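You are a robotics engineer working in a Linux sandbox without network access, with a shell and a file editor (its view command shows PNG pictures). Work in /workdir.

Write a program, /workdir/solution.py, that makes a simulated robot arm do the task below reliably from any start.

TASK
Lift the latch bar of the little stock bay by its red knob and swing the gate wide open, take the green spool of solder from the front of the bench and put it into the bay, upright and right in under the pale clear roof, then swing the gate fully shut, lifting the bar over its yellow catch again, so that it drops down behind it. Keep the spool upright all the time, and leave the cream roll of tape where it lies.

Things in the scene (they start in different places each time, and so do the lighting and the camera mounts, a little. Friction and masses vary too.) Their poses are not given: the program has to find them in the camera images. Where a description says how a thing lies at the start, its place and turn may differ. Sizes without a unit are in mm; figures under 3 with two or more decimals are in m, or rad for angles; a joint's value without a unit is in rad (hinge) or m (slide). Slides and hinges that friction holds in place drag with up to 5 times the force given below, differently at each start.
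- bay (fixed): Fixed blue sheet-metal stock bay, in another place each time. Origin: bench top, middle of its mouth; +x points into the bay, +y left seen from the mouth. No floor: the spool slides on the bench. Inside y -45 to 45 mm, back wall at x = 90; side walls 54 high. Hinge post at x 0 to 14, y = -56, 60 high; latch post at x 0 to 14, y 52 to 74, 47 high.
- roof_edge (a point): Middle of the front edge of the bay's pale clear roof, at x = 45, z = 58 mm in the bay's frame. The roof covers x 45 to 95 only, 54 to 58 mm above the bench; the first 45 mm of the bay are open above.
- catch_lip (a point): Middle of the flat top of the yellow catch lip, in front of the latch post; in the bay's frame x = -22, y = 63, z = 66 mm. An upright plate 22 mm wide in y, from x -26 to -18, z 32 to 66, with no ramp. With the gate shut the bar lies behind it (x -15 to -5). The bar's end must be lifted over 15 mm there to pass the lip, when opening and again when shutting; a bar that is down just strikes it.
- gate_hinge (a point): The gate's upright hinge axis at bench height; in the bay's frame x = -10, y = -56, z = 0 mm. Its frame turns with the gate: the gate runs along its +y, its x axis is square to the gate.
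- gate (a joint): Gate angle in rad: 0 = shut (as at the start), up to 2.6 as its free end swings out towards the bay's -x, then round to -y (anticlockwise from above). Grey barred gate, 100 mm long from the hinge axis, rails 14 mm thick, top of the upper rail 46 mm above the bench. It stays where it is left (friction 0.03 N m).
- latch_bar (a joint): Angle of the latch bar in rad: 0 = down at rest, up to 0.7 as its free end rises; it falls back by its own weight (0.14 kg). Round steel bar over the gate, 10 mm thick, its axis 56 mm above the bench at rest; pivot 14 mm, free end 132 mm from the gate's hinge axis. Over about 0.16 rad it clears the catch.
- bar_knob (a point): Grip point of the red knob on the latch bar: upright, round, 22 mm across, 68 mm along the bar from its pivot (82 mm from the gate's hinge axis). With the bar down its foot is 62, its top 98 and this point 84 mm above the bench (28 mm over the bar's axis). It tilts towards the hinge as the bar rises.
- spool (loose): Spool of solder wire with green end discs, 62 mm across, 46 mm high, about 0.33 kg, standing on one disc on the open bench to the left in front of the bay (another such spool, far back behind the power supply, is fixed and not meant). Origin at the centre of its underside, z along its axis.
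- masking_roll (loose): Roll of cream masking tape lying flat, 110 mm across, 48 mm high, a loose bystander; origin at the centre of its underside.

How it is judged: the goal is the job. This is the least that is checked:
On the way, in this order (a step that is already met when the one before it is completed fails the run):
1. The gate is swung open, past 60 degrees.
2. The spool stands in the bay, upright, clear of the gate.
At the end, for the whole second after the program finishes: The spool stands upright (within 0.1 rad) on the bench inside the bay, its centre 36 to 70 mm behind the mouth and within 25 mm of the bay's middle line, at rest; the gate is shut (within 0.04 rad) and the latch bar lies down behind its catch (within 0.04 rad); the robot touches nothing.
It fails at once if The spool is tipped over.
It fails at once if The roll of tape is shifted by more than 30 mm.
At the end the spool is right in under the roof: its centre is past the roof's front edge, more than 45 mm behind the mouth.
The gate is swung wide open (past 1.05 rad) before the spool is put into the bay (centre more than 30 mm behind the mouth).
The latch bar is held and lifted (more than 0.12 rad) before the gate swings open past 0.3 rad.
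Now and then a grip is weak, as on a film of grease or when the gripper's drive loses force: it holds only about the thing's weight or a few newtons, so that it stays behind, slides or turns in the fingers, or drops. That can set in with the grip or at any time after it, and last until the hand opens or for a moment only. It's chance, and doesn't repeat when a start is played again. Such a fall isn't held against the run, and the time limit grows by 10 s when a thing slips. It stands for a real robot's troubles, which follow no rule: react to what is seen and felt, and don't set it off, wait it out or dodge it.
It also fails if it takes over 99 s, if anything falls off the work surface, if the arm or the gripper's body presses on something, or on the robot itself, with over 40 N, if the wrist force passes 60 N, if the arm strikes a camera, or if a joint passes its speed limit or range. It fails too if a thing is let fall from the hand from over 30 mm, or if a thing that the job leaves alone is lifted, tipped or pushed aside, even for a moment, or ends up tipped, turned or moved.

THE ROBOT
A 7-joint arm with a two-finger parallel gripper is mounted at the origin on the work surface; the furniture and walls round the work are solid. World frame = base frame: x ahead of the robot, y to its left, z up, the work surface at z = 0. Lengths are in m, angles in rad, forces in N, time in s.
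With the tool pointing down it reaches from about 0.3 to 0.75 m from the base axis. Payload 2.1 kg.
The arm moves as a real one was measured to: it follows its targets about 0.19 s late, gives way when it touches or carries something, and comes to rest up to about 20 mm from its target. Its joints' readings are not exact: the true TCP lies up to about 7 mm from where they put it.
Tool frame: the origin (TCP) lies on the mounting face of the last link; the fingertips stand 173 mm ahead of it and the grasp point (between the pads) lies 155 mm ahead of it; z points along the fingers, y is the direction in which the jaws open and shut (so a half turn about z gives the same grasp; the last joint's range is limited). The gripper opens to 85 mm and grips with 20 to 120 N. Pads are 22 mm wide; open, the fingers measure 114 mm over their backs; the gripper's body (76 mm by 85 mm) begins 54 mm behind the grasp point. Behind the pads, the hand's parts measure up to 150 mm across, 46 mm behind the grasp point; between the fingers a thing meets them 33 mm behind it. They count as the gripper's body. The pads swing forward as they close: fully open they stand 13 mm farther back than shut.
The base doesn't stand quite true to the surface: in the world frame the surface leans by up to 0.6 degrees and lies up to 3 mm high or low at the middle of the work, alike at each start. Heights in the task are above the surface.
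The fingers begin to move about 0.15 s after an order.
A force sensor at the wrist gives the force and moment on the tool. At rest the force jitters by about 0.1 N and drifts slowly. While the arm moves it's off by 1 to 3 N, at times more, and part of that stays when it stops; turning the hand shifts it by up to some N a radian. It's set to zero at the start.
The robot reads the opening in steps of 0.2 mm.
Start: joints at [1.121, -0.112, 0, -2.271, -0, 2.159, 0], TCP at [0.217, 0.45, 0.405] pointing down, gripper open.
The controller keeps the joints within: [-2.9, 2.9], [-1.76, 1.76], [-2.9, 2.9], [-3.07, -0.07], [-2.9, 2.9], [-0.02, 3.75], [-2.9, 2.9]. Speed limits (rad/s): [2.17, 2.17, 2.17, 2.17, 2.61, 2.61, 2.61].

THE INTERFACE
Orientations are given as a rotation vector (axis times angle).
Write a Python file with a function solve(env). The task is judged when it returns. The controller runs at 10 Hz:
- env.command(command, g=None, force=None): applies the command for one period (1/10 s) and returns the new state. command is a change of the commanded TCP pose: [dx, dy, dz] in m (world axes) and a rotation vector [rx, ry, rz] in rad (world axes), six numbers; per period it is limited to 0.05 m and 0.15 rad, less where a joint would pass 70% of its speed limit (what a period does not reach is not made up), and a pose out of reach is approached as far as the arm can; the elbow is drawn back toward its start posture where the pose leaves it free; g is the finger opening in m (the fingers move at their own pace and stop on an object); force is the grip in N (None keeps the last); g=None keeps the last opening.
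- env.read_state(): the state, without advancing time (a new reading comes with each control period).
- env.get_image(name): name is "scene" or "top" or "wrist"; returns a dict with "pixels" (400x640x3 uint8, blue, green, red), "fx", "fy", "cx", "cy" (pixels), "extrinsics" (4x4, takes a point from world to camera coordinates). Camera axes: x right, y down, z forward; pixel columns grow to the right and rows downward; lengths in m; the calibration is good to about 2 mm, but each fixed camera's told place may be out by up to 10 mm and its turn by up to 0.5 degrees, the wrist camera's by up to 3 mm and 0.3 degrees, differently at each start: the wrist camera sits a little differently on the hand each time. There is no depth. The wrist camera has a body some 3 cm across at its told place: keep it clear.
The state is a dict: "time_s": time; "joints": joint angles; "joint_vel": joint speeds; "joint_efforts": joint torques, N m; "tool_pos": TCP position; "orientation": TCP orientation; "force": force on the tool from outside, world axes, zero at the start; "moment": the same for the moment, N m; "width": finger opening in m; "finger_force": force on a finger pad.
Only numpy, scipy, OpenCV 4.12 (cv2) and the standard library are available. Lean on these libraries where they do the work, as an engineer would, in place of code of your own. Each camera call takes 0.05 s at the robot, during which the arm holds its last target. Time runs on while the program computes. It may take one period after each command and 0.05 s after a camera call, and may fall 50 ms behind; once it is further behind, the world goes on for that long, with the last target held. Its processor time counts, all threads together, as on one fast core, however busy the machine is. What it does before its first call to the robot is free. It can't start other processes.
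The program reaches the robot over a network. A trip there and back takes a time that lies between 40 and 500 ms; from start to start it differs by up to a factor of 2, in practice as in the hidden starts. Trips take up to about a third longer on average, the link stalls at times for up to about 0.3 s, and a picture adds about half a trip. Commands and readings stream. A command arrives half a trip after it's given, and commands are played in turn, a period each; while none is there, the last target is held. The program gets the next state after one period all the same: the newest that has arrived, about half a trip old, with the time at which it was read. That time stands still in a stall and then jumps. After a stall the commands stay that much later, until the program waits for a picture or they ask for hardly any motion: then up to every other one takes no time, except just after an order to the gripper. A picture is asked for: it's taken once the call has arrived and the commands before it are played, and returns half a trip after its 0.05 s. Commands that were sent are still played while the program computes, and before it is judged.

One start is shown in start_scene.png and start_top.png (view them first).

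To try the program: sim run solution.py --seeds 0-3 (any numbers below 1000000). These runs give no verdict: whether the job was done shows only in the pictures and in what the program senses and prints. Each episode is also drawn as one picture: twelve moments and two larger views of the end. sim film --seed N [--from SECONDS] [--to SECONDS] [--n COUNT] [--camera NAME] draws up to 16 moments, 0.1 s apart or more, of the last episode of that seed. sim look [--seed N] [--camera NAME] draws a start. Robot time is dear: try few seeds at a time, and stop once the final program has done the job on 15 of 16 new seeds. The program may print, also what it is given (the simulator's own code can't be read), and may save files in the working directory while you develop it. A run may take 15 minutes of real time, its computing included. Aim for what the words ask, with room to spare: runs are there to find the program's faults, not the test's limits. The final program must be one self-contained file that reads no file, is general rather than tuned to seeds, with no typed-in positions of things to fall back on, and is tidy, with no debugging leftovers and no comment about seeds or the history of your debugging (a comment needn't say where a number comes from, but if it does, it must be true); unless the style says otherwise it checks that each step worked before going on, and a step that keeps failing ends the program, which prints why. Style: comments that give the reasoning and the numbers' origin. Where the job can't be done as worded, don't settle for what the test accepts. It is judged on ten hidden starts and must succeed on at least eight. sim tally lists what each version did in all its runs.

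View /workdir/start_scene.png

View /workdir/start_top.png

```bash
cd /workdir; ls -la; sim --help; sim run --help; sim look --help; sim film --help; nproc; python3 -c "import cv2,scipy;print(cv2.__version__,scipy.__version__)"
```

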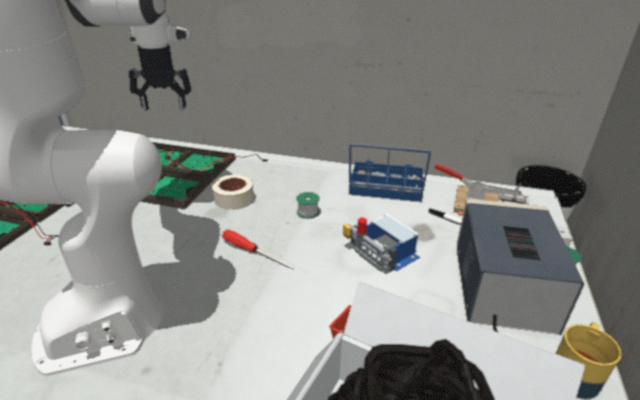

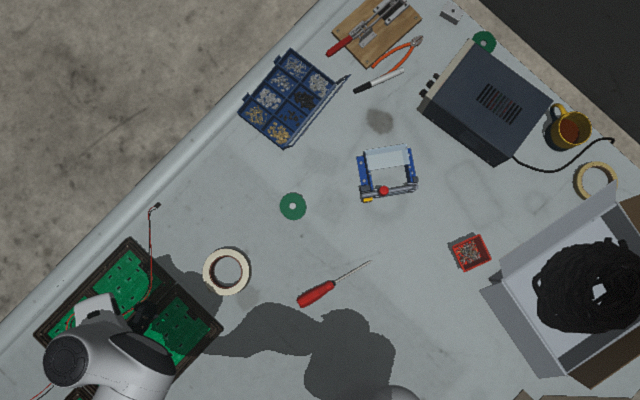

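```text
total 808
drwxr-xr-x  3 agent agent   4096 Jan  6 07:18 .
drwxr-xr-x 23 root  root    4096 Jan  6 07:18 ..
drwxr-xr-x  2 agent agent   4096 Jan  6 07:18 pics
-rw-r--r--  1 agent agent 383843 Jan  1  1970 start_scene.png
-rw-r--r--  1 agent agent 428953 Jan  1  1970 start_top.png
usage: sim [-h] {run,look,film,tally} ...

positional arguments:
  {run,look,film,tally}

options:
  -h, --help            show this help message and exit
usage: sim run [-h] [--seeds SEEDS] [--film] program

positional arguments:
  program

options:
  -h, --help     show this help message and exit
  --seeds SEEDS
  --film
usage: sim look [-h] [--seed SEED] [--camera CAMERA]

options:
  -h, --help       show this help message and exit
  --seed SEED
  --camera CAMERA
usage: sim film [-h] [--seed SEED] [--from START] [--to STOP] [--n N]
                [--camera CAMERA]

options:
  -h, --help       show this help message and exit
  --seed SEED
  --from START
  --to STOP
  --n N
  --camera CAMERA
4
4.12.0 1.16.1
```

```bash
cd /workdir; for s in 0 1 2 3 4 5; do sim look --seed $s --camera top; done; sim look --seed 0 --camera wrist; ls pics; sim tally
```

```text
picture: /workdir/pics/look_1.png
picture: /workdir/pics/look_2.png
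picture: /workdir/pics/look_3.png
picture: /workdir/pics/look_4.png
picture: /workdir/pics/look_5.png
picture: /workdir/pics/look_6.png
picture: /workdir/pics/look_7.png
look_1.png
look_2.png
look_3.png
look_4.png
look_5.png
look_6.png
look_7.png
no runs yet
```

```bash
cd /workdir; python3 -c "
import cv2,numpy as np
im=[cv2.imread(f'pics/look_{i}.png') for i in range(1,7)]
print(im[0].shape)
cv2.imwrite('m.png',np.vstack([np.hstack(im[i:i+2]) for i in (0,2,4)]))"
```

View /workdir/m.png

View /workdir/pics/look_7.png

```text
(400, 640, 3)
```

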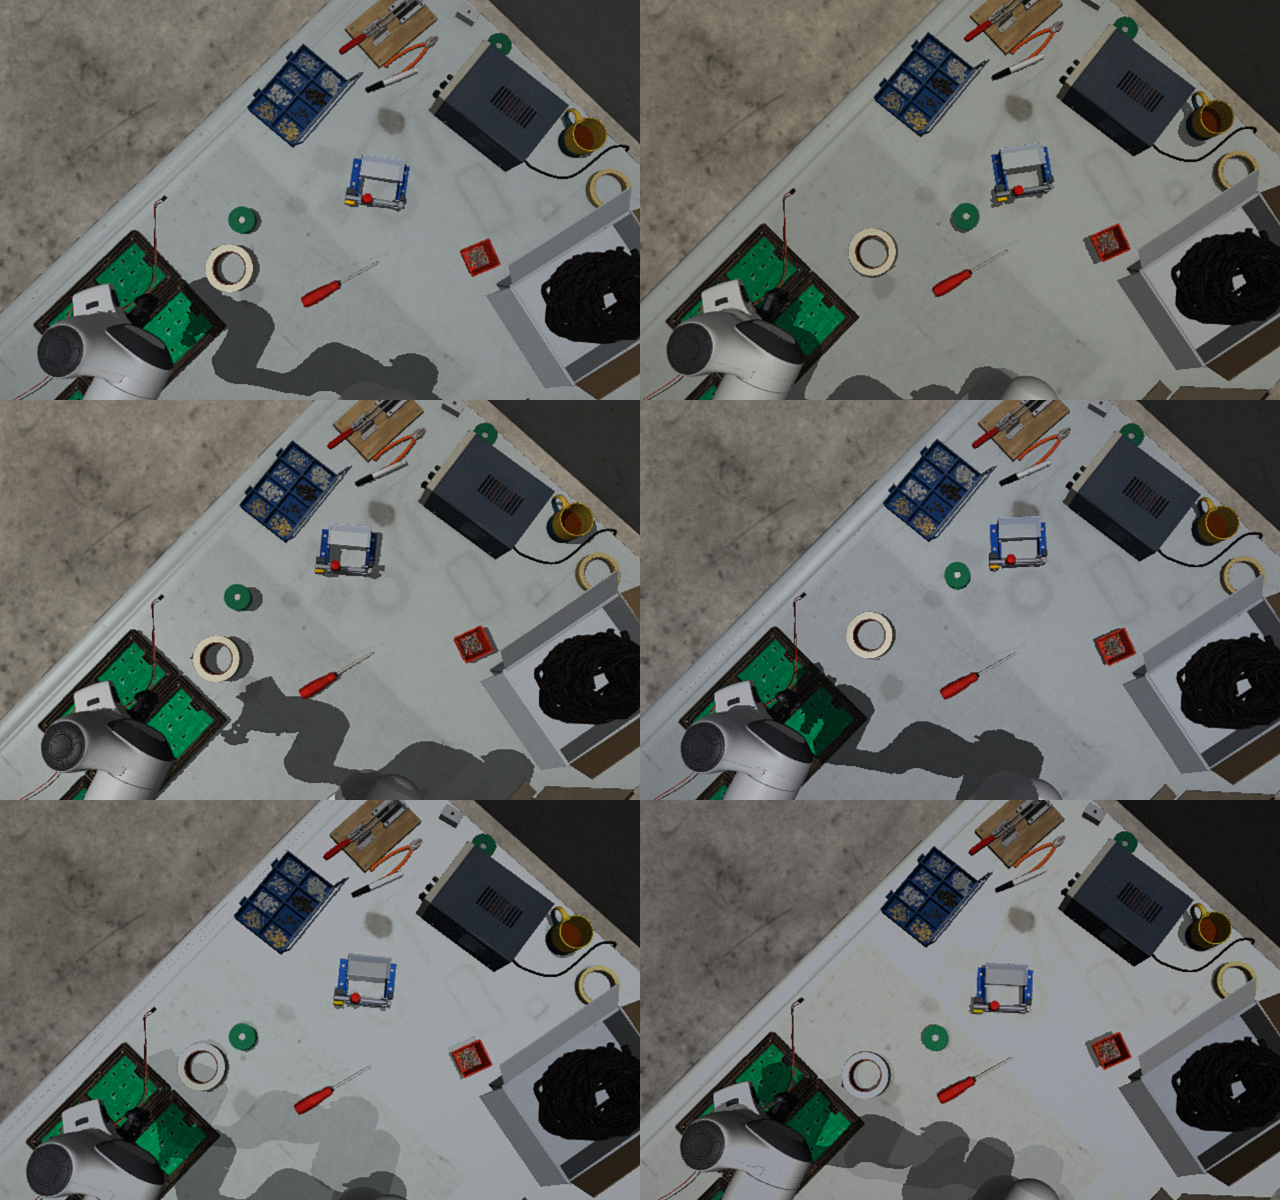

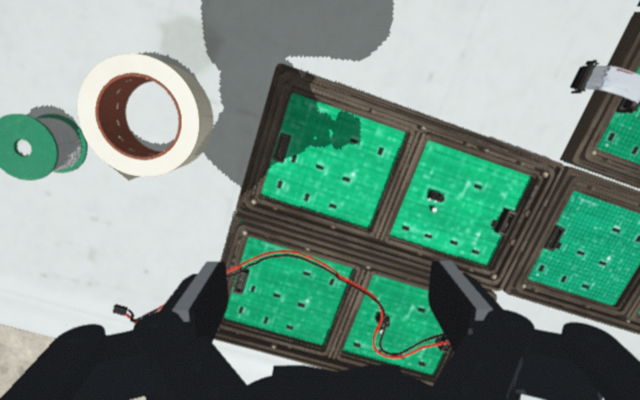

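```bash
cd /workdir; mkdir -p d; cat > probe.py <<'E'
import numpy as np, pickle
from scipy.spatial.transform import Rotation as R
np.set_printoptions(precision=4,suppress=True)
def solve(env):
    s=env.read_state(); print(s)
    out={}
    for n in ("top","scene","wrist"):
        im=env.get_image(n); out[n]=im
        print(n,{k:v for k,v in im.items() if k!='pixels'}); print(np.linalg.inv(im['extrinsics']))
    T=np.eye(4);T[:3,:3]=R.from_rotvec(s['orientation']).as_matrix();T[:3,3]=s['tool_pos']
    print(T);print(np.linalg.inv(T)@np.linalg.inv(out['wrist']['extrinsics']))
    print(env.read_state()['time_s'])
    pickle.dump(out,open('d/probe.pkl','wb'))
E
sim run probe.py --seeds 0; ls d
```

```text
seed 0: ran (2.05 s)
  peaks (forces smoothed over 0.04 s; joint_speed as a share of its limit): {'wrist_N': 0.03, 'joint_speed': 0.0}
  printed:
    {'time_s': 0.0, 'joints': array([ 1.121 , -0.1069,  0.    , -2.271 , -0.    ,  2.1593,  0.    ]), 'joint_vel': array([-0.0033, -0.0016, -0.0028, -0.0004,  0.0014,  0.005 ,  0.0006]), 'joint_efforts': array([  0.0077, -27.1551,  -0.0789,  22.7718,   0.5751,   2.5549,
             0.0067]), 'tool_pos': array([0.2175, 0.4505, 0.4023]), 'orientation': array([ 2.6587,  1.6687, -0.0063]), 'force': array([0., 0., 0.]), 'moment': array([-0.0045, -0.0029, -0.0068]), 'finger_force': 0.0, 'width': 0.085374}
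    top {'fx': 580.0698621333113, 'fy': 580.0698621333113, 'cx': 329.2465057880421, 'cy': 206.7026879107461, 'extrinsics': array([[-0.0002, -1.    , -0.0074,  0.0885],
           [-0.9951,  0.0009, -0.0989,  0.4815],
           [ 0.0989,  0.0073, -0.9951,  1.3442],
           [ 0.    ,  0.    ,  0.    ,  1.    ]])}
    [[-0.0002 -0.9951  0.0989  0.3462]
     [-1.      0.0009  0.0073  0.0782]
     [-0.0074 -0.0989 -0.9951  1.3858]
     [ 0.      0.      0.      1.    ]]
    scene {'fx': 425.263854198444, 'fy': 425.263854198444, 'cx': 319.98222770015843, 'cy': 200.34453748721745, 'extrinsics': array([[ 0.8822, -0.4699, -0.0306, -0.3665],
           [-0.2665, -0.4446, -0.8552,  0.2127],
           [ 0.3883,  0.7626, -0.5174,  0.8234],
           [ 0.    ,  0.    ,  0.    ,  1.    ]])}
    [[ 0.8822 -0.2665  0.3883  0.0603]
     [-0.4699 -0.4446  0.7626 -0.7056]
     [-0.0306 -0.8552 -0.5174  0.5968]
     [ 0.      0.      0.      1.    ]]
    wrist {'fx': 339.1434970724991, 'fy': 339.1434970724991, 'cx': 318.31653871962754, 'cy': 201.12354336752543, 'extrinsics': array([[-0.9007,  0.4343, -0.0006,  0.0032],
           [ 0.4178,  0.8668,  0.2723, -0.5151],
           [ 0.1188,  0.245 , -0.9622,  0.2404],
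           [ 0.    ,  0.    ,  0.    ,  1.    ]])}
    [[-0.9007  0.4178  0.1188  0.1895]
     [ 0.4343  0.8668  0.245   0.3863]
     [-0.0006  0.2723 -0.9622  0.3716]
     [ 0.      0.      0.      1.    ]]
    [[ 0.4348  0.9005 -0.0021  0.2175]
     [ 0.9005 -0.4348 -0.0043  0.4505]
     [-0.0048  0.     -1.      0.4023]
     [ 0.      0.      0.      1.    ]]
    [[-0.0005  0.9609  0.2769 -0.0699]
     [-1.     -0.0006  0.0004  0.0027]
     [ 0.0006 -0.2769  0.9609  0.031 ]
     [ 0.      0.      0.      1.    ]]
    0.6667
1 run
probe.pkl
```

```bash
cd /workdir; cat > probe.py <<'E'
import numpy as np, pickle, cv2, time
from scipy.spatial.transform import Rotation as R
np.set_printoptions(precision=4,suppress=True,linewidth=200)
def down(yaw): return R.from_euler('z',yaw)*R.from_euler('x',np.pi)
def onplane(im,uv,z):
    T=np.linalg.inv(im['extrinsics']); d=T[:3,:3]@np.array([(uv[0]-im['cx'])/im['fx'],(uv[1]-im['cy'])/im['fy'],1])
    return T[:3,3]+d*(z-T[2,3])/d[2]
def solve(env):
    s=env.read_state(); log=[]; shots=[]
    cp=s['tool_pos'].copy(); cr=R.from_rotvec(s['orientation'])
    top=env.get_image('top')
    knob=onplane(top,(368,198),.098); spool=onplane(top,(241,219),.046); print(knob,spool)
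    def step(p,r,g=None):
        nonlocal cp,cr,s
        s=env.command(np.r_[p-cp,(r*cr.inv()).as_rotvec()],g); cp,cr=p.copy(),r
        log.append((cp.copy(),cr.as_rotvec(),s))
    def go(p,r,n,g=None,w=10):
        p0,r0=cp.copy(),cr; dv=(r*r0.inv()).as_rotvec()
        for i in range(1,n+1):
            u=i/n;u=u*u*(3-2*u); step(p0+u*(np.array(p)-p0),R.from_rotvec(u*dv)*r0,g)
        for i in range(w): step(cp,cr,g)
        print(round(s['time_s'],2),'err',(s['tool_pos']-cp)*1e3,(R.from_rotvec(s['orientation'])*cr.inv()).as_rotvec(),s['force'],s['joints'],s['width'])
    def shot():
        im=env.get_image('wrist'); shots.append((im,env.read_state(),env.get_image('top'),env.get_image('scene')))
    go([spool[0],spool[1],.30],down(0.3),20); shot()
    go([knob[0]+.03,knob[1],.34],down(0),20); shot()
    go([knob[0]+.03,knob[1]-.03,.34],down(-np.pi/2),22); shot()
    go([knob[0],knob[1],.29],down(-np.pi/2),10); shot()
    go(cp+[0,0,.0],cr,3,g=0.04); shot()
    go(cp+[0,0,.01],cr,3,g=0.0); shot()
    for d in ([.003,0,0],[.003,0,0],[.003,0,0],[-.003,0,0],[-.003,0,0],[-.003,0,0],[0,.003,0],[0,.003,0],[0,.003,0],[0,0,.003],[0,0,.003],[0,0,.003]):
        go(cp+d,cr,2,w=6)
    pickle.dump((top,shots,log),open('d/probe.pkl','wb'))
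    for i,x in enumerate(shots): cv2.imwrite(f'd/w{i}.png',x[0]['pixels'])
E
sim run probe.py --seeds 0; python3 -c "
import cv2,numpy as np
im=[cv2.imread(f'd/w{i}.png') for i in range(6)]
cv2.imwrite('m.png',np.vstack([np.hstack(im[i:i+2]) for i in (0,2,4)]))"
```

View /workdir/m.png

```text
seed 0: ran (29.6 s)
  peaks (forces smoothed over 0.04 s; joint_speed as a share of its limit): {'wrist_N': 0.81, 'joint_speed': 0.39}
  printed:
    [0.4936 0.0012 0.098 ] [0.4509 0.2927 0.046 ]
    3.18 err [-4.7162 -3.5405 -1.0323] [-0.0091  0.0021  0.0225] [ 0.8189 -0.5058 -0.3213] [ 0.7488  0.1387 -0.1741 -2.2659  0.0256  2.3958  0.2348] 0.085374
    6.91 err [-1.7506  2.1485 -6.3196] [ 0.0053 -0.0178 -0.0191] [ 0.6136 -0.5227 -0.0426] [ 0.2354  0.0486 -0.23   -2.2861  0.0227  2.3512  0.0091] 0.085374
    10.88 err [-2.3745  0.1795 -6.1819] [ 0.0081 -0.013   0.0159] [ 0.0853 -1.9939  0.203 ] [ 0.0655  0.0486 -0.1211 -2.2831  0.0207  2.3437  1.485 ] 0.085374
    13.66 err [ 0.859  -0.9762 -0.1532] [0.0081 0.0162 0.0136] [ 0.2041 -2.2952  0.0581] [ 0.0507  0.0604 -0.0502 -2.3963  0.017   2.4402  1.5446] 0.085374
    15.72 err [ 0.8688 -0.2718 -0.1577] [0.0081 0.0161 0.0142] [-0.0292 -2.2548  0.0937] [ 0.0451  0.0604 -0.0432 -2.3963  0.0164  2.4404  1.5459] 0.040014
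    17.77 err [ 1.0925 -0.1163 -7.5076] [0.0084 0.0108 0.0147] [ 0.1485 -2.1349 -0.0732] [ 0.0391  0.055  -0.0369 -2.3963  0.016   2.4404  1.546 ] 0.0
    19.35 err [-1.4175 -0.1231 -6.9566] [0.0084 0.0094 0.0147] [ 0.0766 -2.0665 -0.1196] [ 0.0364  0.055  -0.0342 -2.3949  0.0159  2.4404  1.5461] 0.0
    20.16 err [-2.8204 -0.1169 -5.1533] [0.0085 0.0048 0.0147] [ 0.1481 -1.9408  0.0039] [ 0.0345  0.055  -0.0323 -2.3903  0.0158  2.4404  1.5461] 0.0
    20.95 err [-4.2848 -0.1081 -3.3959] [0.0085 0.0004 0.0148] [ 0.1401 -1.8728  0.1135] [ 0.0331  0.055  -0.0309 -2.3859  0.0157  2.4404  1.5461] 0.0
    21.75 err [-1.2826 -0.1153 -3.3957] [0.0084 0.0004 0.0148] [-0.0087 -1.6922 -0.0377] [ 0.032   0.055  -0.0299 -2.3859  0.0156  2.4404  1.5462] 0.0
    22.56 err [ 1.7173 -0.1184 -3.3963] [0.0085 0.0004 0.0147] [ 0.1168 -2.0995  0.0394] [ 0.0313  0.055  -0.0292 -2.3859  0.0156  2.4404  1.5463] 0.0
    23.34 err [ 4.2137 -0.1242 -3.9728] [0.0085 0.0019 0.0146] [ 0.1466 -2.0228 -0.0863] [ 0.0306  0.055  -0.0285 -2.3873  0.0155  2.4404  1.5464] 0.0
    24.06 err [ 4.2012 -0.3403 -3.9724] [0.0086 0.0019 0.0145] [ 0.0496 -2.0424 -0.18  ] [ 0.0305  0.055  -0.0228 -2.3873  0.0152  2.4404  1.5524] 0.0
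    24.96 err [ 4.1792 -0.9461 -3.9782] [0.0086 0.002  0.014 ] [-0.259  -1.9455 -0.0696] [ 0.0305  0.055  -0.018  -2.3873  0.0149  2.4404  1.5579] 0.0
    25.74 err [ 4.1389 -1.6225 -3.9887] [0.0087 0.0021 0.0135] [ 0.2742 -2.0452  0.1582] [ 0.0305  0.055  -0.0133 -2.3873  0.0146  2.4404  1.5632] 0.0
    26.56 err [ 4.1445 -1.6173 -6.98  ] [0.0087 0.002  0.0135] [ 0.0857 -1.7587  0.0293] [ 0.0305  0.055  -0.0133 -2.3873  0.0146  2.4404  1.5632] 0.0
    27.35 err [ 4.3064 -1.6123 -7.6802] [ 0.0088 -0.0026  0.0135] [ 0.2463 -2.1558 -0.175 ] [ 0.0305  0.0504 -0.0133 -2.3873  0.0146  2.4404  1.5632] 0.0
    28.15 err [ 4.3513 -1.6099 -7.9297] [ 0.0089 -0.007   0.0136] [ 0.124  -2.1192 -0.3054] [ 0.0305  0.0446 -0.0133 -2.3873  0.0146  2.439   1.5632] 0.0
seed 0 drawn, picture: /workdir/pics/film_2_0.png
1 run
```

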